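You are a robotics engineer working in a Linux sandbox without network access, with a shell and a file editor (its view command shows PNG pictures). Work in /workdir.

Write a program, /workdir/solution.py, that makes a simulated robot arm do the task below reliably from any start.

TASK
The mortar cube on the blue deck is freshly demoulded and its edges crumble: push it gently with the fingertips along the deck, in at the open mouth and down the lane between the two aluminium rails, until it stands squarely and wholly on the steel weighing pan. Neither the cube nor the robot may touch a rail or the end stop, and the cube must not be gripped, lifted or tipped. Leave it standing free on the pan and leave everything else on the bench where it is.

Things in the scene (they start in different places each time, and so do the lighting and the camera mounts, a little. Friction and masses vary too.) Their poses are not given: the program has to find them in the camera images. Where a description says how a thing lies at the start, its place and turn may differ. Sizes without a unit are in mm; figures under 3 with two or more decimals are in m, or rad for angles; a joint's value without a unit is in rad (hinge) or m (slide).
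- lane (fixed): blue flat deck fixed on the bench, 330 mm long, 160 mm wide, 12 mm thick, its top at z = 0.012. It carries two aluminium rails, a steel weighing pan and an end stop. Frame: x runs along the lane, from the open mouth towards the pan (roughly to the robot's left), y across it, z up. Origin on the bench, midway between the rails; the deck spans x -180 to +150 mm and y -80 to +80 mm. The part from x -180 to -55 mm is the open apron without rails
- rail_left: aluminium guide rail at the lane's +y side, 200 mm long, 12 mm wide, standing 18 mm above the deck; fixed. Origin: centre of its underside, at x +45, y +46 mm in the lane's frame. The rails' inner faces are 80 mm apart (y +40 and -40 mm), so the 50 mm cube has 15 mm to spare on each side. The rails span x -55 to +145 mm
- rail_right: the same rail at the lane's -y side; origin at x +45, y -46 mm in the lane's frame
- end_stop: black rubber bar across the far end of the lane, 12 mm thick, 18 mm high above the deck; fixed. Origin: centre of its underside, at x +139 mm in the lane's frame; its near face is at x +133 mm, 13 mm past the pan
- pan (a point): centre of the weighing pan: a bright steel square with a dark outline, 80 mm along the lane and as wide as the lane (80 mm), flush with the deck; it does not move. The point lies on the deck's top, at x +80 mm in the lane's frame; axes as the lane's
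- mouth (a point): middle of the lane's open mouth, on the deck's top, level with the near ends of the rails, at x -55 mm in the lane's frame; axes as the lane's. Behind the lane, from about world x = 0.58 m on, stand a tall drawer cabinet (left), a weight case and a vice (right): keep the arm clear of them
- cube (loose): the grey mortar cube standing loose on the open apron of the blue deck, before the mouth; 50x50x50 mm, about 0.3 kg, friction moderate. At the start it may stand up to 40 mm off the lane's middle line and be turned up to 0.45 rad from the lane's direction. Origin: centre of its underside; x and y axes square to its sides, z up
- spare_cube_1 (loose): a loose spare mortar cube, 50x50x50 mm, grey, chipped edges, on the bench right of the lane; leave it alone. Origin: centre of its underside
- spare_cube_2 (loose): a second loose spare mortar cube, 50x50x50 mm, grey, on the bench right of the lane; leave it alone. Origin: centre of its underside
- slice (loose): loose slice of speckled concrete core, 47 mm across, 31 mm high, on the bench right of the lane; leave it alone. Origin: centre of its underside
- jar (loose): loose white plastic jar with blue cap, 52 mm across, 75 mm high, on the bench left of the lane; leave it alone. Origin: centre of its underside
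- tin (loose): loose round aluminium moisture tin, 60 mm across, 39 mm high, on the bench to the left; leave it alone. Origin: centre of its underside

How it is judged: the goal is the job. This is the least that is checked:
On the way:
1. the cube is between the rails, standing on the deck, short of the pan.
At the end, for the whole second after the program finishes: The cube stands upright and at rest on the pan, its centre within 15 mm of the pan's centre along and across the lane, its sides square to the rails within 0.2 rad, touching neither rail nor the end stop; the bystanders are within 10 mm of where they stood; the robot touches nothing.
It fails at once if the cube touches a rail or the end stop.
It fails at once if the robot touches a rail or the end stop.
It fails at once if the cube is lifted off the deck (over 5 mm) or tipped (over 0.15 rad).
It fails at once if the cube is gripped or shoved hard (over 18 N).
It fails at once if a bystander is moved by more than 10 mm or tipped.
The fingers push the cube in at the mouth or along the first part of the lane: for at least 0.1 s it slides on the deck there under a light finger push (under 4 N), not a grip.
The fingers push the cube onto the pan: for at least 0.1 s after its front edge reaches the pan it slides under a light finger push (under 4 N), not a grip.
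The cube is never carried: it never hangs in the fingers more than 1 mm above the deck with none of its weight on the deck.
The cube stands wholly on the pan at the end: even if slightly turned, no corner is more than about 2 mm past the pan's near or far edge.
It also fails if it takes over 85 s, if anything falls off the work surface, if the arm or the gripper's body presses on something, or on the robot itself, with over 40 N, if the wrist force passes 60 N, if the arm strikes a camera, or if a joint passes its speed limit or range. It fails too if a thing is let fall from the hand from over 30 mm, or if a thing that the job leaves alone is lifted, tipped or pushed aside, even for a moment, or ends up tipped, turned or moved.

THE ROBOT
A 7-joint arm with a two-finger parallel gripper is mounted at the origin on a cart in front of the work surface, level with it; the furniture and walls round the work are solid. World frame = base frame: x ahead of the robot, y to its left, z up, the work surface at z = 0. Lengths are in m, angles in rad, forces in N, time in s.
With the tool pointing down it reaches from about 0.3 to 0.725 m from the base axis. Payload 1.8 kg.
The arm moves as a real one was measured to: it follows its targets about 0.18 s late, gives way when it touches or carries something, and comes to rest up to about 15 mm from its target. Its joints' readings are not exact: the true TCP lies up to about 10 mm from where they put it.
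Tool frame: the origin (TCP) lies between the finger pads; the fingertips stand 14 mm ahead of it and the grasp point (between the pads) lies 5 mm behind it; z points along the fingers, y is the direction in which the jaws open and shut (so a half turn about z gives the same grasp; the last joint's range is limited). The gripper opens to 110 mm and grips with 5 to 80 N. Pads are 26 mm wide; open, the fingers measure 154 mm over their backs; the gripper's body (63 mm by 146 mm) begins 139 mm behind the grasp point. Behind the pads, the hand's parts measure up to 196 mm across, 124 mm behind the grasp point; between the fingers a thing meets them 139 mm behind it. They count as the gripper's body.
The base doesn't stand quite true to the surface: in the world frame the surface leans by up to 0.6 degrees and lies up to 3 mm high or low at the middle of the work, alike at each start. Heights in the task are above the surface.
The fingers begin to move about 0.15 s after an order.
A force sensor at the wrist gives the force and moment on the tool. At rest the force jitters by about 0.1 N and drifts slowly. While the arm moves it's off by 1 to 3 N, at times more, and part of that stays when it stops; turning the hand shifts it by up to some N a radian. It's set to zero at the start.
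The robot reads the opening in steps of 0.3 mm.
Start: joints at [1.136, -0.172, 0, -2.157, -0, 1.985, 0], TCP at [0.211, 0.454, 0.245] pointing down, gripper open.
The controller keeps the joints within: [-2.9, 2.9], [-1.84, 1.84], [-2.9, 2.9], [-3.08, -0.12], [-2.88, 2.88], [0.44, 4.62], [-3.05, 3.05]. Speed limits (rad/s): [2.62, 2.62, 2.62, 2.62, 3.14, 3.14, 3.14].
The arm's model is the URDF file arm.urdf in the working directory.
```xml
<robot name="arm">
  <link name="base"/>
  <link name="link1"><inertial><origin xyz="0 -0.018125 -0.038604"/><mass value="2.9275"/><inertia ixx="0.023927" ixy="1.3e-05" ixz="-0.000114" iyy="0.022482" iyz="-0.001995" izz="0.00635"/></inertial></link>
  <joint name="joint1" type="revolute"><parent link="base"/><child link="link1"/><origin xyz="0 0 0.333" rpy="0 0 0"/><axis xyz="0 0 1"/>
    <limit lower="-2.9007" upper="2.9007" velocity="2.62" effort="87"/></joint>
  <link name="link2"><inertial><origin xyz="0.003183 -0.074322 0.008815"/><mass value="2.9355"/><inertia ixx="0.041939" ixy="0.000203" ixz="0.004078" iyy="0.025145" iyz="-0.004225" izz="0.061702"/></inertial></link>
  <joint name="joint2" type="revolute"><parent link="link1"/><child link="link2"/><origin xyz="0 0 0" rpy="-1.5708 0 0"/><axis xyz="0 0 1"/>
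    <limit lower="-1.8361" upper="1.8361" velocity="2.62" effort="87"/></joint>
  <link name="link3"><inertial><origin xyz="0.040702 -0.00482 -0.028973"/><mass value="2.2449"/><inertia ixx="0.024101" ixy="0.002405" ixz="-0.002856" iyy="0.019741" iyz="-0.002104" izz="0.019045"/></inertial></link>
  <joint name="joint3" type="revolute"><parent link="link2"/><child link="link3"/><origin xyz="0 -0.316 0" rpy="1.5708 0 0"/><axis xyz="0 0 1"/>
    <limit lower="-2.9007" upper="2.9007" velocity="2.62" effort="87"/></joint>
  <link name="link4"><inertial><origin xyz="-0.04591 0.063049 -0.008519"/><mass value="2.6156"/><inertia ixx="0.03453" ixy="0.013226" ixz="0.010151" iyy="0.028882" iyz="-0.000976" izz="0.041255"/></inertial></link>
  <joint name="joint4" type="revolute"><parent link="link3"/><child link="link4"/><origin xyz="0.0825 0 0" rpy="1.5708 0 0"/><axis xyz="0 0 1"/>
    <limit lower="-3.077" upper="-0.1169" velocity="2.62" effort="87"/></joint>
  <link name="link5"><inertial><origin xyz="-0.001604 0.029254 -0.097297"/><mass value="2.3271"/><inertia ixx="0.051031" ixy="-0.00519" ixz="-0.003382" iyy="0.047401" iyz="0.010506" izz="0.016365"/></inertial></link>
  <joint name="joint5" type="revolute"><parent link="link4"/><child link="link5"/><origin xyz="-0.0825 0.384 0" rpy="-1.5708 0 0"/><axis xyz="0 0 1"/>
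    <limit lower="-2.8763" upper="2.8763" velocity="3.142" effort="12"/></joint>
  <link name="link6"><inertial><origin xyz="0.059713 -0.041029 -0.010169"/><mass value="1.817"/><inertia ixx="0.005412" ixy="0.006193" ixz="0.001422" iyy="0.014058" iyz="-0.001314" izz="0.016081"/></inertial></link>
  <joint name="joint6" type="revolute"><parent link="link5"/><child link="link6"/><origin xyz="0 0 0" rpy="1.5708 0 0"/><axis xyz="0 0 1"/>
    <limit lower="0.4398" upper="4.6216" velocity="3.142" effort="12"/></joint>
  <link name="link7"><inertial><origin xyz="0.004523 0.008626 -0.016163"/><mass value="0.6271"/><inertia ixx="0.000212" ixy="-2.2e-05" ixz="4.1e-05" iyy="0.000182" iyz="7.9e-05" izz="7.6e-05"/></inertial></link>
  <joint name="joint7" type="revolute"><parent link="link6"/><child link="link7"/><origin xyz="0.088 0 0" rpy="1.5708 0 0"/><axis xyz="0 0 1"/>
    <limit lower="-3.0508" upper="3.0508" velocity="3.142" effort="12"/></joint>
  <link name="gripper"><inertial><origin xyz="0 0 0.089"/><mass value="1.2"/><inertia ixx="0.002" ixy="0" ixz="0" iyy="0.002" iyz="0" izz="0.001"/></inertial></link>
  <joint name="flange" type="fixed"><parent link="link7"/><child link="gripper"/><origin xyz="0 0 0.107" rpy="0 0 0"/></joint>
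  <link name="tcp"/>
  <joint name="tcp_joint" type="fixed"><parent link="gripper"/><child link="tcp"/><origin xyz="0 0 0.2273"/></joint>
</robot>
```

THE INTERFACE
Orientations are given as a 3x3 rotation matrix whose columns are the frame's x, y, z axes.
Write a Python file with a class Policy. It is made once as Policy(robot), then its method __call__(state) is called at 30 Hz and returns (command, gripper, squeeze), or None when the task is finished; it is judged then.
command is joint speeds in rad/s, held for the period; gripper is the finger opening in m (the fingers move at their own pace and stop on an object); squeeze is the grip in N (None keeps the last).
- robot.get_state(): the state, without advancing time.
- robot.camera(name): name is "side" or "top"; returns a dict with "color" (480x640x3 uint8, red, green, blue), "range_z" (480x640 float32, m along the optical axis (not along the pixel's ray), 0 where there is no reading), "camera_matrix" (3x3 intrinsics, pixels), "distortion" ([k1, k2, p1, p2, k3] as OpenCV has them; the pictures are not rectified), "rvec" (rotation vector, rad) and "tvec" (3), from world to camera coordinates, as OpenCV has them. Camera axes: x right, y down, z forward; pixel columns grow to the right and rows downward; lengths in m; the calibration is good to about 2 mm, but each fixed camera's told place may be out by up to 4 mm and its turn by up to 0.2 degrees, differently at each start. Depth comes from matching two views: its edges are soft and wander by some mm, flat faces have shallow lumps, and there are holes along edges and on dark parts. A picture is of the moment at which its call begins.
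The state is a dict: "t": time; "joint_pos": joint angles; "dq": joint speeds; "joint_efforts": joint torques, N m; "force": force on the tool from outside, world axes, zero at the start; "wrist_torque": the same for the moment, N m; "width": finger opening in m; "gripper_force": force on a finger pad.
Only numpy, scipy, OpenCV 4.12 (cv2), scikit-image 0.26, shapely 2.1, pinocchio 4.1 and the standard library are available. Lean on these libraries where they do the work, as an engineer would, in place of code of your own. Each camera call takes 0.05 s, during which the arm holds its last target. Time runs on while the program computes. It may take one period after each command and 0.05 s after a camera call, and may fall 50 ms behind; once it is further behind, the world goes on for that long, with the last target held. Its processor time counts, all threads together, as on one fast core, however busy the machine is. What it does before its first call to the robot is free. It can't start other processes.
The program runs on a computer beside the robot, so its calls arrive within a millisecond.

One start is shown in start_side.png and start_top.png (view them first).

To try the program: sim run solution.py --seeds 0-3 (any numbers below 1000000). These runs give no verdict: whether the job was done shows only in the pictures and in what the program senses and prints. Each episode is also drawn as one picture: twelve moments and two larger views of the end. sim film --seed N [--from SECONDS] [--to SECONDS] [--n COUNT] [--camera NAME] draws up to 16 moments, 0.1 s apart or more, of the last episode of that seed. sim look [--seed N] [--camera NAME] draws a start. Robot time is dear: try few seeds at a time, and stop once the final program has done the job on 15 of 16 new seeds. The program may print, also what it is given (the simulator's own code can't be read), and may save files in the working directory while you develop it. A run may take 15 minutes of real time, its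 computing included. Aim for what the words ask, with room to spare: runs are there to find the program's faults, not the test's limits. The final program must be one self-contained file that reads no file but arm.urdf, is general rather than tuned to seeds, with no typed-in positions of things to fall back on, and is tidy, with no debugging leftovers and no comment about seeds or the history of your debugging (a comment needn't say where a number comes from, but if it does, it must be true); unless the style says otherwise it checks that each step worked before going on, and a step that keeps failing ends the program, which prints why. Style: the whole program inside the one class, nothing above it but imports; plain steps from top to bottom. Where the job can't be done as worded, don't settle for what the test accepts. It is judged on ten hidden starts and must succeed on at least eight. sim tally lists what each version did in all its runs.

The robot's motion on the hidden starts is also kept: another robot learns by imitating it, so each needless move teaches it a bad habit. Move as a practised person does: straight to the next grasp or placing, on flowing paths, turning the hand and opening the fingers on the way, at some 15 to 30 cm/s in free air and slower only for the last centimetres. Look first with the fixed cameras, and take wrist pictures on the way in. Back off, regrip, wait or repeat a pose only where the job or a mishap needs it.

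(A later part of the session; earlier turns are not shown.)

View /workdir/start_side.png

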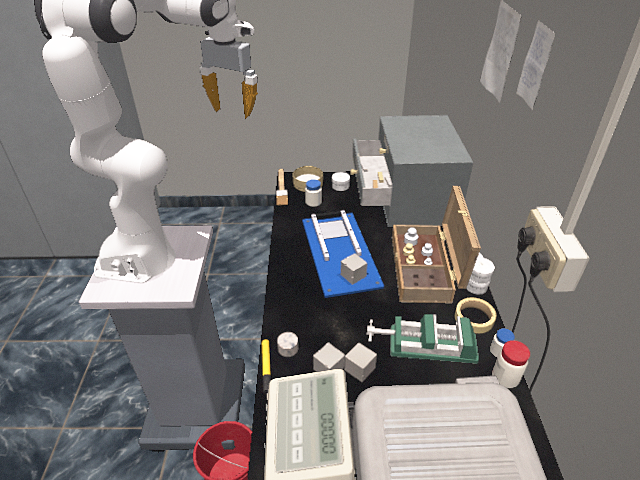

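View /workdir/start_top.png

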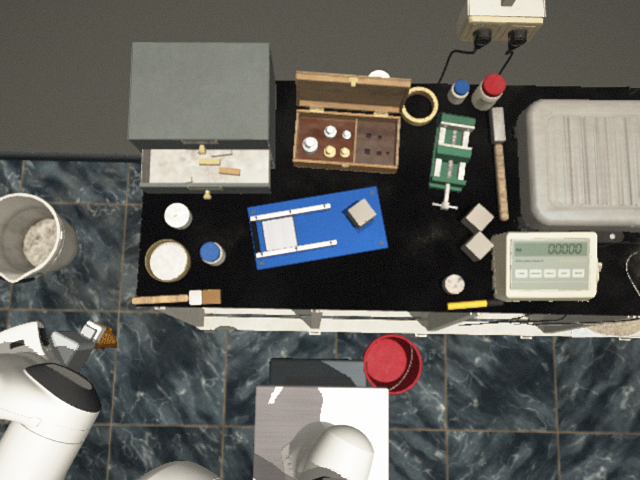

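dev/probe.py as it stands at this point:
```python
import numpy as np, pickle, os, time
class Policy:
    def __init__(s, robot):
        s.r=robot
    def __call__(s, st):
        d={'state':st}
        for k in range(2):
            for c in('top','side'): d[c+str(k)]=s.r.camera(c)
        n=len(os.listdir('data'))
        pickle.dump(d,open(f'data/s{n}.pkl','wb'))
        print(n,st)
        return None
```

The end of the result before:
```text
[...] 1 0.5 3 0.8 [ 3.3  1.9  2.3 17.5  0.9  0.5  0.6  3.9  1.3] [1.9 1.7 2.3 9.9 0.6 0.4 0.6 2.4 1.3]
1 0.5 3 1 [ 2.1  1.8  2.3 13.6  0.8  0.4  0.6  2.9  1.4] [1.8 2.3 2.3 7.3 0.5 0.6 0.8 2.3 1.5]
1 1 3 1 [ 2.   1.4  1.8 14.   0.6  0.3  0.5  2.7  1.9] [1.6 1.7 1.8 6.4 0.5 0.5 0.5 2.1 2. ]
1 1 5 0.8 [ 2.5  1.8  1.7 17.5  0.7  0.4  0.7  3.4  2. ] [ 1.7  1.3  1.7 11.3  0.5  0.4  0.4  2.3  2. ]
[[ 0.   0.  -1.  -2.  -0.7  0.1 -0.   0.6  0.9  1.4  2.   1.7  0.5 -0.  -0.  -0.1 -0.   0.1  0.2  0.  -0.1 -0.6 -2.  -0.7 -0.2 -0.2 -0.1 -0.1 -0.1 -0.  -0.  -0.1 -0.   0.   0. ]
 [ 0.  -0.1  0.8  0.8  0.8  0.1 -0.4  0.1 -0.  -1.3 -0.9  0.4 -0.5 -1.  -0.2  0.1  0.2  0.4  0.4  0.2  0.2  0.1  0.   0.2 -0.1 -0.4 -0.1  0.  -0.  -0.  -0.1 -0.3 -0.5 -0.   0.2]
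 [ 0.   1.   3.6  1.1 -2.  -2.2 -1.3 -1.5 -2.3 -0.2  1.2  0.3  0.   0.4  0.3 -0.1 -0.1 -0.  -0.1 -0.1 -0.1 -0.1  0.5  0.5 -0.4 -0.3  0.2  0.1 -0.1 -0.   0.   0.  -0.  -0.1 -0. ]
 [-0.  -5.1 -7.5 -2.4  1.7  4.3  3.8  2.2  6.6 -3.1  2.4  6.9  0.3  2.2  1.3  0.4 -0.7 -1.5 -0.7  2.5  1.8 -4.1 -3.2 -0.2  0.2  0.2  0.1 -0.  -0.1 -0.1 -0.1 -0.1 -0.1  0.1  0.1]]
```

```bash
cd /workdir; cat > solution.py <<'E'
import itertools

import cv2
import numpy as np
import pinocchio as pin
from scipy import ndimage
from scipy.spatial import cKDTree
from scipy.spatial.transform import Rotation


class Policy:
    """Steers the cube onto the pan with two fingertips spread on one of its faces.

    Everything is in the lane's frame unless it says world.
    A cube pose is (x, y, heading); the heading is the way it goes when pushed on its rear face.
    A hand pose is (x, y, z of the point between the tips, heading of the tool's x axis,
    x and y of the tool's z axis).
    """

    DT = 1 / 30

    # The lane and the cube.
    DECK_TOP = 0.012
    MOUTH_X = -0.055
    PAN_X = 0.080
    RAIL_Y = 0.040
    HALF = 0.025

    # The fingers: tip ahead of the TCP, half the pad's width, opening while pushing.
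    TIP = 0.014
    PAD = 0.013
    OPENING = 0.030

    # Pushing.
    PUSH_Z = DECK_TOP + 0.025
    STANDOFF = 0.009
    MAX_SLANT = 0.35      # sideways over forward motion that friction at the tips holds
    MAX_LEVER = 0.012     # how far from the middle of the tips the push may act
    SPREAD = 0.027 ** 2   # mean square distance of the cube's support from its centre
    STEER_SPEED = 0.03
    LANE_SPEED = 0.06
    AIR_SPEED = 0.30
    MAX_PUSHES = 5

    # The arm's servo: its lag, and the target offset that overcomes each joint's friction.
    LAG = 0.16
    FRICTION = np.array([0.009, 0.020, 0.007, 0.022, 0.020, 0.011, 0.022])

    def __init__(self, robot):
        self.model = pin.buildModelFromUrdf("arm.urdf")
        self.data = self.model.createData()
        self.tcp = self.model.getFrameId("tcp")
        self.robot = robot
        self.cube_corners = self.box((-self.HALF, self.HALF), (-self.HALF, self.HALF),
                                     (self.DECK_TOP, self.DECK_TOP + 2 * self.HALF))
        self.steps = self.job()

    def __call__(self, state):
        self.state = state
        try:
            return next(self.steps, None)
        except RuntimeError as reason:
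            print("Stopped:", reason)
            return None

    # ------------------------------------------------------------------ the job

    def job(self):
        # 1. Find the lane, the cube and whatever stands near them.
        top, side = self.picture("top"), self.picture("side")
        self.find_lane_and_cube(top, side)
        self.find_obstacles(top)
        self.start_servo()

        on_deck = False
        for _ in range(self.MAX_PUSHES):
            # 2. Choose a face: for the push down the lane, or for a short push that lines the cube up first.
            start, line_up = self.choose_push()

            # 3. Bring the fingertips up behind that face, measuring on the way where they really are.
            if on_deck:
                yield from self.go_round_cube(start)
            else:
                yield from self.come_down(start)
            on_deck = True

            # 4. Push, watching the cube. After lining up, or if the push goes astray, choose again.
            finished = yield from self.push(start, line_up)
            if line_up is not None or not finished:
                continue

            # 5. Leave the cube standing free and check where it is.
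            yield from self.withdraw()
            on_deck = False
            if self.cube_is_on_pan():
                print("The cube stands on the pan.")
                return
        if on_deck:
            yield from self.withdraw()
        raise RuntimeError(f"the cube is not on the pan after {self.MAX_PUSHES} pushes")

    def come_down(self, start):
        """Sweep over the cube and down behind it."""
        goal = self.stance(self.moved(start, -self.STANDOFF), self.hand[3])
        behind = -self.turn(start[2])[:, 0]
        above, level = goal.copy(), goal.copy()
        above[2] += 0.085
        above[:3] -= 0.02 * behind
        level[2] += 0.03
        level[:3] += 0.002 * behind
        yield from self.follow([self.hand, above, level, goal], [self.AIR_SPEED, 0.10, 0.06],
                               rounding=0.02, end_speed=0.02, watch_below=self.PUSH_Z + 0.11)
        if self.finger_sightings == 0:
            raise RuntimeError("the cameras did not find the fingertips")

    def go_round_cube(self, start):
        """Back off the face just pushed and swing round the cube to the next."""
        swing = (start[2] - self.held[2] + np.pi) % (2 * np.pi) - np.pi
        goal = self.stance(self.moved(start, -self.STANDOFF), self.hand[3] + swing)
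        stations = []
        for share in np.linspace(0, 1, 9):
            angle = (1 - share) * swing
            bulge = self.HALF * (abs(np.cos(angle)) + abs(np.sin(angle)) - 1)
            pose = self.stance(self.moved(start - [0, 0, angle], -self.STANDOFF - bulge), goal[3] - angle)
            pose[3:] = self.hand[3:] + share * (goal[3:] - self.hand[3:])
            stations.append(pose)
        stations = np.array(stations)
        free = abs(goal[3] - self.hand[3] - swing) < 1 and min(map(self.hand_room, stations[1:-1])) > 0.006
        if free:
            yield from self.follow([self.hand, *stations], [0.05] + [0.18] * 8,
                                   rounding=0.004, end_speed=0.02, watch_below=np.inf)
        else:
            yield from self.withdraw()
            yield from self.come_down(start)

    def push(self, start, line_up):
        """Push to the pan, or by line_up = (curvature, length). Returns whether it got there."""
        self.held = self.moved(start, -self.STANDOFF)
        self.slip = np.zeros(3)
        travel, unseen, speed, twist = -self.STANDOFF, 0.0, 0.02, np.zeros(2)
        resting_force = self.state["force"]
        for tick in itertools.count():
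            if tick % 6 == 3 and self.cube[0] < 0.025:
                if self.watch("top" if np.cos(self.held[2]) > 0.5 else "side", pushing=True):
                    unseen = 0.0
            elif self.cube[0] >= 0.025:
                unseen = 0.0
            cube = self.moved(self.held, *self.slip[:2], np.clip(self.slip[2], -0.06, 0.06))
            left = self.PAN_X - cube[0] if line_up is None else line_up[1] - travel - self.slip[0]

            trouble = None
            if np.linalg.norm(self.state["force"] - resting_force) > 14:
                raise RuntimeError("the fingers met something that does not give way")
            if abs(self.slip[1]) > 0.012 or abs(self.slip[2]) > 0.3:
                trouble = "the cube slipped on the fingertips"
            elif travel > 0.01 and self.rail_room(cube[None])[0] < 0.003:
                trouble = "the cube came close to a rail"
            elif unseen > 0.06:
                trouble = "the cube went out of sight"
            if trouble:
                print("Push broken off:", trouble)
            if trouble or left < 0.0005:
                self.cube = self.moved(self.held, *self.slip)
                return trouble is None

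            if travel > 0:
                wanted = self.steer(cube[None], self.slip[1])[0] if line_up is None else (0, line_up[0])
                twist += 0.5 * (wanted - twist)
            cruise = np.interp(cube[0], [self.MOUTH_X - 0.02, self.MOUTH_X + 0.01],
                               [self.STEER_SPEED, self.LANE_SPEED])
            speed = min(speed + 0.1 * self.DT, cruise, np.sqrt(0.2 * left))
            step = speed * self.DT
            slant, curvature = twist
            self.held = self.moved(self.held, step * np.cos(slant), step * np.sin(slant), step * curvature)
            travel += step
            unseen += step
            yield self.servo(self.stance(self.held, self.hand[3]))

    def withdraw(self):
        """Slide back off the cube, then up and away."""
        behind = np.append(-self.turn(self.held[2])[:, 0], np.zeros(3))
        up = np.eye(6)[2]
        path = [self.hand, self.hand + 0.016 * behind, self.hand + 0.04 * behind + 0.07 * up]
        yield from self.follow(path, [0.06, 0.2], rounding=0.005)
        for _ in range(6):
            yield self.servo(self.hand)

    def cube_is_on_pan(self):
        self.cube[:2] = self.cube_top(self.picture("top"))
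        ahead, across = self.cube[0] - self.PAN_X, self.cube[1]
        if ahead < -0.009:
            return False
        if ahead > 0.013 or abs(across) > 0.012 or abs(self.cube[2]) > 0.15:
            raise RuntimeError(f"the cube is askew on the pan, at {self.cube.round(3)}")
        return True

    # ------------------------------------------------------------------ planning the pushes

    def choose_push(self):
        """Returns the cube's pose seen from the face to push, and (curvature, length) if it is only to be lined up."""
        faces = np.array([self.facing(self.cube, quarter) for quarter in (-2, -1, 0, 1)])
        rooms = np.array([self.hand_room(self.stance(self.moved(face, -self.STANDOFF), 0)) for face in faces])
        cramped = (np.maximum(0.010 - rooms, 0) / 0.003) ** 2
        direct = cramped + self.lane_risk(faces)
        extra_push = 3.0
        best = np.argmin(direct)
        if direct[best] < extra_push or self.cube[0] > self.MOUTH_X:
            return faces[best], None

        options = np.array(list(itertools.product(range(4), np.linspace(-0.8, 0.8, 5) * self.MAX_LEVER / self.SPREAD,
                                                  np.arange(0.01, 0.056, 0.005))))
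        face, curvature, length = options[:, 0].astype(int), options[:, 1], options[:, 2]
        ends, room = faces[face], np.inf
        for _ in range(5):
            ends = self.advanced(ends, 0, curvature, length / 5)
            room = np.minimum(room, self.rail_room(ends))
        ends[:, 2] = (ends[:, 2] + np.pi / 4) % (np.pi / 2) - np.pi / 4
        off_apron = (ends[:, 0] < -0.145) | (abs(ends[:, 1]) > 0.045)
        cost = (extra_push + cramped[face] + self.risk(room) + self.lane_risk(ends) + 100 * off_apron
                + 10 * length + 0.01 * abs(curvature) + 0.2 * abs(faces[face, 2]))
        option = np.argmin(cost)
        if min(cost[option], direct[best]) > 25:
            raise RuntimeError("there is no room to push the cube into the lane")
        if direct[best] < cost[option]:
            return faces[best], None
        return faces[face[option]], (curvature[option], length[option])

    def lane_risk(self, cubes):
        """Tries the steered push in thought and rates how near it comes to a rail."""
        backwards = abs(cubes[:, 2]) > 1.1
        room = np.full(len(cubes), np.inf)
        for _ in range(24):
            cubes = self.advanced(cubes, *self.steer(cubes).T, 0.005)
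            room = np.minimum(room, self.rail_room(cubes))
        return self.risk(room) + 100 * backwards

    @staticmethod
    def risk(room):
        return (np.maximum(0.013 - room, 0) / 0.0025) ** 2

    def steer(self, cubes, shift=0.0):
        """The (slant, curvature) that best centres and squares each cube while it stays flat on both tips."""
        grid = np.linspace(-1, 1, 9)
        slant, lever = (g.ravel() for g in np.meshgrid(grid * self.MAX_SLANT, grid * self.MAX_LEVER))
        curvature = -(self.HALF * np.sin(slant) + (lever - shift) * np.cos(slant)) / self.SPREAD
        x, y, heading = cubes.T[:, :, None]
        ahead = np.clip(abs(x - (self.MOUTH_X - 0.005)), 0.025, 0.045)
        end_y = y + ahead * np.sin(heading + slant + curvature * ahead / 2)
        end_heading = heading + curvature * ahead
        cost = end_y ** 2 + (0.025 * end_heading) ** 2 + (0.006 * slant) ** 2
        weight = np.exp((cost.min(1, keepdims=True) - cost) / 0.0025 ** 2)
        return weight @ np.c_[slant, curvature] / weight.sum(1, keepdims=True)

    def rail_room(self, cubes):
        along = np.linspace(-self.HALF, self.HALF, 7)
        rim = np.concatenate([(self.HALF + 1j * along) * 1j ** k for k in range(4)])
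        points = cubes[:, :1] + 1j * cubes[:, 1:2] + np.exp(1j * cubes[:, 2:]) * rim
        return np.hypot(np.maximum(self.MOUTH_X - points.real, 0),
                        np.maximum(self.RAIL_Y - abs(points.imag), 0)).min(1)

    def hand_room(self, hand):
        """Distance from the fingers and the gripper's body to the nearest obstacle."""
        rings = np.concatenate([self.finger(sign, self.OPENING, np.arange(0, 0.13, 0.005)) for sign in (-1, 1)])
        body = self.box(np.linspace(-0.032, 0.032, 5), np.linspace(-0.098, 0.098, 14), (-0.129, -0.17, -0.21))
        position, rotation = self.tool_pose(hand)
        return self.obstacles.query(np.vstack([rings, body]) @ rotation.T + position,
                                    distance_upper_bound=0.03)[0].min()

    def stance(self, cube, jaw_near):
        """The hand pose whose tips touch the cube's rear face, turned as near to jaw_near as the wrist allows."""
        forward = self.turn(cube[2])[:, 0]
        # Lean away from the top camera's line of sight, and always enough for the tips to touch first.
        sight = self.lane_rotation @ ([cube[0], cube[1], 0] - self.top_camera)
        lean = np.sin(0.5 - sight[1] / sight[2]) * np.clip(2 * forward[0] - 0.3, 0, 1) * self.lane_rotation[1]
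        lean = lean + max(0.15 - lean @ forward, 0) * forward
        jaws = cube[2] + np.pi * np.arange(-2, 3)
        jaws = jaws[abs(jaws + self.lane_yaw + 0.15) < 2.35]
        hand = np.array([0, 0, 0, jaws[np.argmin(abs(jaws - jaw_near))], *lean[:2]])
        across_pad = self.tool_pose(hand)[1][:, 0]
        hand[:3] = ([cube[0], cube[1], self.PUSH_Z] - self.HALF * forward
                    - self.PAD * across_pad * np.sign(across_pad @ forward))
        return hand

    # ------------------------------------------------------------------ moving the arm

    def start_servo(self):
        self.reference = self.state["joint_pos"].copy()
        self.target, self.expected = self.reference.copy(), self.reference.copy()
        self.integral, self.direction = np.zeros(7), np.zeros(7)
        self.servo_time = self.state["t"]
        self.tcp_error, self.applied_error = np.zeros(3), np.zeros(3)
        self.tcp_covariance = np.eye(3) * 0.006 ** 2
        self.finger_sightings, self.sighted_joints = 0, self.reference
        position, rotation = self.tool_in_lane(self.reference)
        heading = np.arctan2(rotation[1, 0], rotation[0, 0])
        self.hand = np.array([*(position + self.TIP * rotation[:, 2]), heading, *rotation[:2, 2]])

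    def follow(self, waypoints, speeds, rounding, end_speed=0.0, watch_below=-np.inf):
        """Moves through hand poses with rounded corners; speeds has one entry for each leg."""
        metric = np.array([1, 1, 1, 0.1, 0.25, 0.25])
        waypoints = np.array(waypoints)
        marks = np.r_[0, np.cumsum(np.linalg.norm(np.diff(waypoints, axis=0) * metric, axis=1) + 1e-6)]
        along, spacing = np.linspace(0, marks[-1], 300, retstep=True)
        path = np.pad(self.interpolate(along, marks, waypoints), ((300, 300), (0, 0)), "reflect", reflect_type="odd")
        path = ndimage.gaussian_filter1d(path, rounding / spacing, axis=0)[300:-300]
        limit = np.array(speeds)[np.searchsorted(marks[1:-1], along)]
        limit[[0, -1]] = 0, end_speed
        speed = np.sqrt(np.min(limit ** 2 + 2 * 0.5 * abs(along - along[:, None]), axis=1))
        times = np.r_[0, np.cumsum(2 * spacing / (speed[1:] + speed[:-1]))]
        cameras, due = itertools.cycle(["side", "top"]), 3
        for hand in self.interpolate(np.arange(self.DT, times[-1] + self.DT, self.DT), times, path):
            due -= 1
            if due <= 0 and hand[2] < watch_below:
                self.watch(next(cameras), pushing=False)
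                due = 7
            yield self.servo(hand)

    def servo(self, hand):
        """One period's command towards a hand pose, making up for joint friction and the measured TCP error."""
        self.hand = hand
        self.applied_error += 0.2 * (self.tcp_error - self.applied_error)
        position, rotation = self.tool_pose(hand)
        reference = self.solve_joints(self.lane_rotation @ (position - self.applied_error) + self.lane_origin,
                                      self.lane_rotation @ rotation)
        elapsed, self.servo_time = self.state["t"] - self.servo_time, self.state["t"]
        self.expected += (self.reference - self.expected) * (1 - np.exp(-elapsed / self.LAG))
        error = self.expected - self.state["joint_pos"]
        self.integral = np.clip(self.integral + 3.0 * error * min(elapsed, 0.1), -0.06, 0.06)
        self.direction += 0.35 * (np.tanh((reference - self.reference) / self.DT / 0.015) - self.direction)
        self.reference = reference
        target = reference + 0.7 * error + self.integral + self.FRICTION * self.direction
        command = np.clip((target - self.target) / self.DT, -2.2, 2.2)
        self.target += command * self.DT
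        return command, self.OPENING, 10.0

    def solve_joints(self, position, rotation):
        """Joint angles next to the present reference for a world TCP pose."""
        joints = self.reference.copy()
        weights = np.diag([1, 1, 0.1, 1, 1, 1, 1])
        for _ in range(3):
            jacobian = pin.computeFrameJacobian(self.model, self.data, joints, self.tcp, pin.LOCAL_WORLD_ALIGNED)
            now = pin.updateFramePlacement(self.model, self.data, self.tcp)
            miss = np.r_[position - now.translation, pin.log3(rotation @ now.rotation.T)]
            joints += weights @ jacobian.T @ np.linalg.solve(jacobian @ weights @ jacobian.T + 1e-5 * np.eye(6), miss)
        room = np.minimum(joints - self.model.lowerPositionLimit, self.model.upperPositionLimit - joints)
        if room.min() < 0.05 or abs(joints - self.reference).max() > 0.15 or np.linalg.norm(miss) > 0.002:
            raise RuntimeError("the next pose is out of the arm's reach")
        return joints

    def tool_in_lane(self, joints):
        pin.framesForwardKinematics(self.model, self.data, joints)
        tool = self.data.oMf[self.tcp]
        return self.lane_rotation.T @ (tool.translation - self.lane_origin), self.lane_rotation.T @ tool.rotation

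    def tool_pose(self, hand):
        z = np.array([hand[4], hand[5], -np.sqrt(1 - hand[4] ** 2 - hand[5] ** 2)])
        y = np.cross(z, self.turn(hand[3])[:, 0])
        y /= np.linalg.norm(y)
        return hand[:3] - self.TIP * z, np.c_[np.cross(y, z), y, z]

    # ------------------------------------------------------------------ seeing

    def find_lane_and_cube(self, top, side):
        """Fits the lane in each camera, so that from then on both measure in the lane's frame."""
        red, _, blue = top["color"].astype(int).transpose(2, 0, 1)
        mask = (blue - red > 45) & (blue > 1.6 * red) & (top["depth"] > 0)
        mask[mask] = abs(self.cloud(top, mask)[:, 2] - self.DECK_TOP) < 0.025
        count, labels, stats, _ = cv2.connectedComponentsWithStats(cv2.dilate(mask.astype(np.uint8), np.ones((5, 5))))
        if count < 2:
            raise RuntimeError("the blue deck is not in the top picture")
        rays, eye = self.rays(top, mask & (labels == 1 + np.argmax(stats[1:, cv2.CC_STAT_AREA])))
        deck = eye + rays * (self.DECK_TOP - eye[2]) / rays[:, 2:]
        middle, size, degrees = cv2.minAreaRect(deck[:, :2].astype(np.float32))
        yaw = (np.radians(degrees) + np.pi / 2 * (size[0] < size[1])) % np.pi
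        lane = np.r_[[*middle, 0] + 0.015 * self.turn(yaw)[:, 0], yaw]

        bodies = [(self.box((-0.18, 0.15), (-0.08, 0.08), (0, self.DECK_TOP)), "blue")]
        bodies += [(rail, "grey") for rail in self.rails((self.MOUTH_X, 0.145))]
        top_lane = self.register(top, bodies, lane)
        self.top_camera = -top["shift"] @ top["rotation"]

        centre = self.cube_top(top)
        self.cube, support = max((self.fit_cube(top, [*centre, heading], 0.01, 0.5)
                                  for heading in np.linspace(-np.pi / 4, np.pi / 4, 6, endpoint=False)),
                                 key=lambda fit: fit[1])
        if support < 20:
            raise RuntimeError("the cube's outline is not clear in the top picture")

        bodies.append((self.place_cube(self.cube, self.cube_corners), "grey"))
        lane = (top_lane + self.register(side, bodies, top_lane)) / 2
        self.lane_origin, self.lane_yaw, self.lane_rotation = lane[:3], lane[3], self.turn(lane[3])

    def register(self, view, bodies, guess):
        """Finds the lane's world (x, y, z, yaw) as this camera sees it, and refers the camera to the lane."""
        lane, _, support = self.fit_outline(view, bodies, lambda pose, points: points @ self.turn(pose[3]).T + pose[:3],
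                                            guess, np.diag([0.02, 0.02, 0.003, 0.1]) ** 2, (7, 4, 2, 2))
        if support < 120:
            raise RuntimeError("the deck and its rails are not clear in the pictures")
        view["shift"] = view["shift"] + view["rotation"] @ lane[:3]
        view["rotation"] = view["rotation"] @ self.turn(lane[3])
        self.mounts[view["name"]] = {"shift": view["shift"], "rotation": view["rotation"]}
        return lane

    def find_obstacles(self, top):
        points = self.cloud(top, self.region(top, self.box((-0.4, 0.2), (-0.3, 0.2), (0, 0.2))))
        off_deck = (abs(points[:, 0] + 0.015) > 0.17) | (abs(points[:, 1]) > 0.09)
        rails = self.rails(np.linspace(self.MOUTH_X, 0.145, 41))
        self.obstacles = cKDTree(np.vstack([points[off_deck & (points[:, 2] > 0.02)], *rails]), balanced_tree=False)

    def cube_top(self, top):
        """Centre of the cube's top face, from depth."""
        points = self.cloud(top, self.region(top, self.box((-0.19, 0.15), (-0.1, 0.1), (0, 0.07))))
        on_deck = (abs(points[:, 0] + 0.015) < 0.17) & (abs(points[:, 1]) < 0.085)
        points = points[on_deck & (abs(points[:, 2] - self.DECK_TOP - 2 * self.HALF) < 0.014), :2]
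        if len(points) < 150:
            raise RuntimeError("the cube is not to be seen on the deck")
        return points[np.linalg.norm(points - np.median(points, 0), axis=1) < 0.042].mean(0)

    def watch(self, camera, pushing):
        """One picture on the move: updates the TCP error and the cube. Returns whether the cube was seen."""
        state = self.robot.get_state()
        view = self.picture(camera)
        position, rotation = self.tool_in_lane(state["joint_pos"])

        moved = min(np.linalg.norm(state["joint_pos"] - self.sighted_joints), 1)
        drift = np.eye(3) * (0.0003 ** 2 + (0.003 * moved) ** 2)
        fingers = [(self.finger(sign, state["width"], (0, 0.044, 0.089)), "orange") for sign in (-1, 1)]
        error, covariance, support = self.fit_outline(
            view, fingers, lambda error, points: points @ rotation.T + position + error,
            self.tcp_error, self.tcp_covariance + drift, (6, 3, 2) if self.finger_sightings < 2 else (3, 2),
            keep=lambda points: points[:, 2] > -0.05)
        if support >= 20:
            self.tcp_error, self.tcp_covariance = error, covariance + np.eye(3) * 0.0007 ** 2
            self.finger_sightings, self.sighted_joints = self.finger_sightings + 1, state["joint_pos"]
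        if not pushing:
            return False

        # Where the cube would be if it lay flat and centred on the tips.
        forward = np.cross(rotation[:, 1], [0, 0, -1])
        forward *= np.sign(forward @ self.turn(self.held[2])[:, 0]) / np.linalg.norm(forward)
        contact = (position + self.tcp_error + self.TIP * rotation[:, 2]
                   + self.PAD * rotation[:, 0] * np.sign(rotation[:, 0] @ forward))
        seat = np.array([*(contact + self.HALF * forward)[:2], np.arctan2(forward[1], forward[0])])
        touching = self.relative(seat, self.cube)[0] < self.slip[0] + 0.001
        guess = self.moved(seat, *self.slip) if touching else self.cube
        cube, support = self.fit_cube(view, guess, 0.003, 0.1)
        self.cube = cube if support >= 18 else guess
        if support >= 18 and touching:
            self.slip += 0.6 * (self.relative(seat, cube) - self.slip)
        return support >= 18

    def fit_cube(self, view, guess, place_sigma, turn_sigma):
        pose, _, support = self.fit_outline(view, [(self.cube_corners, "grey")], self.place_cube, guess,
                                            np.diag([place_sigma, place_sigma, turn_sigma]) ** 2, (3, 2, 1.5))
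        return pose, support

    def fit_outline(self, view, bodies, place, guess, prior, reaches, keep=None):
        """Adjusts the parameters of place() until the outlines of convex bodies lie on the picture's edges.

        Returns the parameters, their covariance and the number of outline points that agree.
        """
        guess = np.array(guess, float)
        fit, information = guess.copy(), np.linalg.inv(prior)
        for reach in reaches:
            matches = []
            for corners, colour in bodies:
                points, normals = self.outline(corners, self.project(view, place(fit, corners)))
                edges, found = self.find_edges(view, self.project(view, place(fit, points)), normals, colour, reach)
                if keep:
                    found &= keep(points)
                matches.append((points[found], normals[found], edges[found]))
            points, normals, edges = map(np.concatenate, zip(*matches))
            if len(points) == 0:
                return guess, prior, 0
            trials = fit + 1e-5 * np.vstack([np.zeros(len(fit)), np.eye(len(fit))])
            misses = np.array([((self.project(view, place(trial, points)) - edges) * normals).sum(1) for trial in trials])
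            miss, jacobian = misses[0], (misses[1:] - misses[0]).T / 1e-5
            step = np.zeros(len(fit))
            for scale in (reach, 1, 0.5, 0.5):
                weighted = jacobian.T / (1 + ((miss + jacobian @ step) / scale) ** 2)
                covariance = np.linalg.inv(weighted @ jacobian + information)
                step = -covariance @ (weighted @ miss + information @ (fit - guess))
            fit += step
        return fit, covariance, np.sum(abs(miss + jacobian @ step) < 0.8)

    @staticmethod
    def outline(corners, pixels):
        """Points along a convex body's outline, and the outward directions there in the picture."""
        hull = cv2.convexHull(pixels.astype(np.float32), returnPoints=False)[:, 0]
        points, normals = [], []
        for a, b in zip(hull, np.roll(hull, -1)):
            run = pixels[b] - pixels[a]
            length = np.hypot(*run)
            if length > 4:
                shares = np.linspace(1.5 / length, 1 - 1.5 / length, int(length / 1.5))
                points.append(corners[a] + np.outer(shares, corners[b] - corners[a]))
                normals.append(np.tile([run[1] / length, -run[0] / length], (len(shares), 1)))
        return np.vstack(points), np.vstack(normals)

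    @staticmethod
    def find_edges(view, pixels, normals, colour, reach):
        """Searches along each normal for the step in red minus blue that bounds a body of this colour."""
        offsets = np.arange(-reach - 2, reach + 2.1, 0.5)
        samples = pixels[:, None] + offsets[:, None] * normals[:, None]
        warmth = ndimage.map_coordinates(view["warmth"], [samples[..., 1], samples[..., 0]], order=1)
        inside, outside = warmth[:, :-8], warmth[:, 8:]
        if colour == "blue":
            fitting, warmth = (inside < -30) & (outside > -25), -warmth
        elif colour == "grey":
            fitting = (abs(inside) < 35) & (outside < -30)
        else:
            fitting = (inside > 35) & (outside < 30)
        drop = (warmth[:, 2:-6] - warmth[:, 6:-2]) * fitting
        best = np.argmax(drop, axis=1)
        window = np.take_along_axis(warmth, best[:, None] + np.arange(9), axis=1)
        steepness = np.maximum(-np.diff(window), 1e-3) ** 2
        offset = offsets[best] + steepness @ np.arange(0.25, 4, 0.5) / steepness.sum(1)
        return pixels + offset[:, None] * normals, drop.max(1) > 20

    def picture(self, name):
        image = self.robot.camera(name)
        color = image["color"]
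        view = {"name": name, "color": color, "depth": image["range_z"],
                "warmth": color[..., 0].astype(np.float32) - color[..., 2],
                "matrix": np.array(image["camera_matrix"], float), "distortion": np.array(image["distortion"], float),
                "rotation": Rotation.from_rotvec(np.array(image["rvec"])).as_matrix(), "shift": np.array(image["tvec"])}
        return view | self.mounts.get(name, {})

    @staticmethod
    def project(view, points):
        return cv2.projectPoints(points @ view["rotation"].T + view["shift"], np.zeros(3), np.zeros(3),
                                 view["matrix"], view["distortion"])[0][:, 0]

    @staticmethod
    def rays(view, mask):
        pixels = np.argwhere(mask)[:, None, ::-1].astype(float)
        if len(pixels) == 0:
            raise RuntimeError(f"the {view['name']} camera does not show the deck")
        flat = cv2.undistortPoints(pixels, view["matrix"], view["distortion"])[:, 0]
        return np.c_[flat, np.ones(len(flat))] @ view["rotation"], -view["shift"] @ view["rotation"]

    def cloud(self, view, mask):
        rays, eye = self.rays(view, mask)
        return eye + rays * view["depth"][mask][:, None]

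    def region(self, view, corners):
        """The pixels with a depth reading that look into a box."""
        mask = np.zeros(view["depth"].shape, np.uint8)
        cv2.fillConvexPoly(mask, cv2.convexHull(self.project(view, corners).astype(np.int32)), 1)
        return (mask > 0) & (view["depth"] > 0)

    # ------------------------------------------------------------------ shapes and poses

    def finger(self, sign, opening, depths):
        """Corners of a wedge-shaped finger's cross-sections at depths behind its tip, in the tool's frame."""
        thickness = np.interp(depths, [0, 0.044, 0.089], [0.003, 0.023, 0.039])
        return np.array([[side * (self.PAD + 0.015 * depth), sign * (opening / 2 + back * thick), self.TIP - depth]
                         for depth, thick in zip(depths, thickness) for side in (-1, 1) for back in (0, 1)])

    def rails(self, xs):
        return [self.box(xs, (sign * self.RAIL_Y, sign * (self.RAIL_Y + 0.012)), (self.DECK_TOP, self.DECK_TOP + 0.018))
                for sign in (-1, 1)]

    def place_cube(self, cube, points):
        return points @ self.turn(cube[2]).T + [cube[0], cube[1], 0]

    def moved(self, cube, forward, left=0.0, turn=0.0):
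        return cube + self.turn(cube[2]) @ [forward, left, turn]

    def relative(self, base, cube):
        """The arguments of moved() that lead from base to cube, whose faces are all alike."""
        return self.facing(self.turn(base[2]).T @ (cube - base), 0)

    @staticmethod
    def facing(cube, quarters):
        """The same cube, headed so many quarter turns from its heading nearest to zero."""
        return np.array([cube[0], cube[1], (cube[2] + np.pi / 4) % (np.pi / 2) - np.pi / 4 + quarters * np.pi / 2])

    @staticmethod
    def advanced(cubes, slant, curvature, length):
        course = cubes[:, 2] + slant + curvature * length / 2
        return cubes + np.c_[length * np.cos(course), length * np.sin(course), length * curvature]

    @staticmethod
    def turn(angle):
        return np.array([[np.cos(angle), -np.sin(angle), 0], [np.sin(angle), np.cos(angle), 0], [0, 0, 1]])

    @staticmethod
    def box(xs, ys, zs):
        return np.array(list(itertools.product(xs, ys, zs)), float)

    @staticmethod
    def interpolate(at, marks, rows):
        return np.stack([np.interp(at, marks, column) for column in rows.T], axis=1)
E
sed -i 's/^        self.robot = robot$/        self.robot = robot\n        self.mounts = {}/' solution.py
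cat > dev/off.py <<'E'
import sys,pickle,time,numpy as np
sys.path.insert(0,'.')
from solution import Policy
np.set_printoptions(precision=3,suppress=True,linewidth=200)
class R:
    def __init__(s,d): s.d=d
    def camera(s,n): return s.d[n+'0']
for n in range(6):
    d=pickle.load(open(f'data/s{n}.pkl','rb')); p=Policy(R(d)); p.state=d['state']; t=time.time()
    top,side=p.picture('top'),p.picture('side'); p.find_lane_and_cube(top,side); p.find_obstacles(top); p.start_servo(); t1=time.time()
    c=p.choose_push(); print(p.cube,p.fit_cube(side,p.cube,.01,.3),c,round(t1-t,3),round(time.time()-t1,3))
    if n==0: p0=p
p=p0
for x in(-.135,-.11):
    print('x',x,'rows y, cols heading')
    for y in np.arange(-.05,.001,.01):
        row=[]
        for h in np.arange(-.75,.76,.25):
            p.cube=np.array([x,y,h])
            try:
                f,l=p.choose_push()
                if l is None: row.append(f'direct{f[2]:+.1f} r{13-2.5*p.lane_risk(f[None])[0]**.5:4.1f}     ')
                else:
                    e=p.facing(p.advanced(f[None],0,*l)[0],0); row.append(f'{f[2]:+.1f} k{l[0]:+3.0f} d{l[1]*1e3:2.0f} r{13-2.5*p.lane_risk(e[None])[0]**.5:4.1f}  ')
            except RuntimeError: row.append('none'+' '*16)
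        print(f'{y:+.2f}',*row)
E
python3 dev/off.py
```

```text
[-0.117 -0.016 -0.528] (array([-0.117, -0.016, -0.5  ]), np.int64(61)) (array([-0.117, -0.016, -0.528]), (np.float64(-13.168724279835393), np.float64(0.019999999999999997))) 0.098 0.039
[-0.136 -0.019 -1.334] (array([-0.136, -0.019, -1.353]), np.int64(60)) (array([-0.136, -0.019,  0.237]), None) 0.095 0.016
[-0.138 -0.014 -0.136] (array([-0.139, -0.013, -0.137]), np.int64(58)) (array([-0.138, -0.014, -0.136]), None) 0.088 0.016
[-0.13  -0.008  0.67 ] (array([-0.13 , -0.008,  0.67 ]), np.int64(62)) (array([-0.13 , -0.008,  0.67 ]), None) 0.089 0.015
[-0.132  0.022 -0.788] (array([-0.134,  0.022, -0.793]), np.int64(58)) (array([-0.132,  0.022, -0.788]), None) 0.077 0.016
[-0.107  0.002 -0.834] (array([-0.108,  0.002, -0.826]), np.int64(62)) (array([-0.107,  0.002,  0.736]), (np.float64(6.5843621399176975), np.float64(0.019999999999999997))) 0.081 0.038
x -0.135 rows y, cols heading
-0.05 direct+0.8 r13.0      direct+1.1 r13.0      +1.3 k+13 d35 r13.0   +1.6 k +7 d30 r13.0   +1.8 k +0 d25 r13.0   direct+0.5 r10.1      direct+0.8 r13.0     
-0.04 direct+0.8 r13.0      direct+1.1 r12.5      +1.3 k +7 d35 r13.0   +1.6 k +0 d30 r12.8   direct+0.2 r 9.1      direct+0.5 r12.1      direct+0.8 r13.0     
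-0.03 direct+0.8 r12.8      direct+1.1 r10.8      +1.3 k+13 d20 r12.9   +1.6 k +0 d20 r12.8   direct+0.2 r11.3      direct+0.5 r13.0      direct+0.8 r13.0     
-0.02 direct+0.8 r11.1      -0.5 k-13 d25 r13.0   +1.3 k +0 d25 r12.9   direct+0.0 r10.6      direct+0.2 r13.0      direct+0.5 r13.0      direct+0.8 r11.7     
-0.01 -0.8 k -7 d20 r13.0   -0.5 k-13 d25 r13.0   direct-0.2 r 9.9      direct+0.0 r12.8      direct+0.2 r13.0      direct+0.5 r11.9      -0.8 k +0 d20 r12.7  
+0.00 +0.8 k +7 d25 r13.0   direct-0.5 r 9.4      direct-0.2 r12.2      direct+0.0 r13.0      direct+0.2 r12.2      direct+0.5 r 9.4      -0.8 k -7 d25 r13.0  
x -0.11 rows y, cols heading
-0.05 +0.8 k+13 d55 r13.0   direct+1.1 r12.5      +1.3 k +7 d45 r13.0   +1.6 k +7 d35 r12.7   +1.8 k +0 d35 r13.0   +2.1 k +0 d25 r13.0   +2.3 k +0 d15 r13.0  
-0.04 direct+0.8 r11.8      direct+1.1 r13.0      +1.3 k+13 d30 r12.9   +1.6 k +0 d35 r13.0   +1.8 k +0 d25 r13.0   +2.1 k +0 d15 r13.0   direct+0.8 r10.8     
-0.03 direct+0.8 r13.0      direct+1.1 r11.4      +1.3 k +0 d35 r12.9   +1.6 k +0 d25 r13.0   +1.8 k +0 d15 r12.8   direct+0.5 r10.5      direct+0.8 r13.0     
-0.02 direct+0.8 r11.4      +1.1 k +7 d30 r13.0   +1.3 k +0 d25 r13.0   +1.6 k +0 d15 r13.0   direct+0.2 r10.6      direct+0.5 r13.0      direct+0.8 r12.0     
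-0.01 -0.8 k -7 d15 r13.0   +1.1 k +0 d25 r12.9   +1.3 k +0 d15 r13.0   direct+0.0 r11.0      direct+0.2 r13.0      direct+0.5 r11.8      -0.8 k +0 d15 r12.9  
+0.00 +0.8 k +7 d20 r12.8   +1.1 k +0 d15 r13.0   direct-0.2 r11.3      direct+0.0 r13.0      direct+0.2 r11.3      -1.1 k +0 d15 r13.0   -0.8 k -7 d20 r12.8
```

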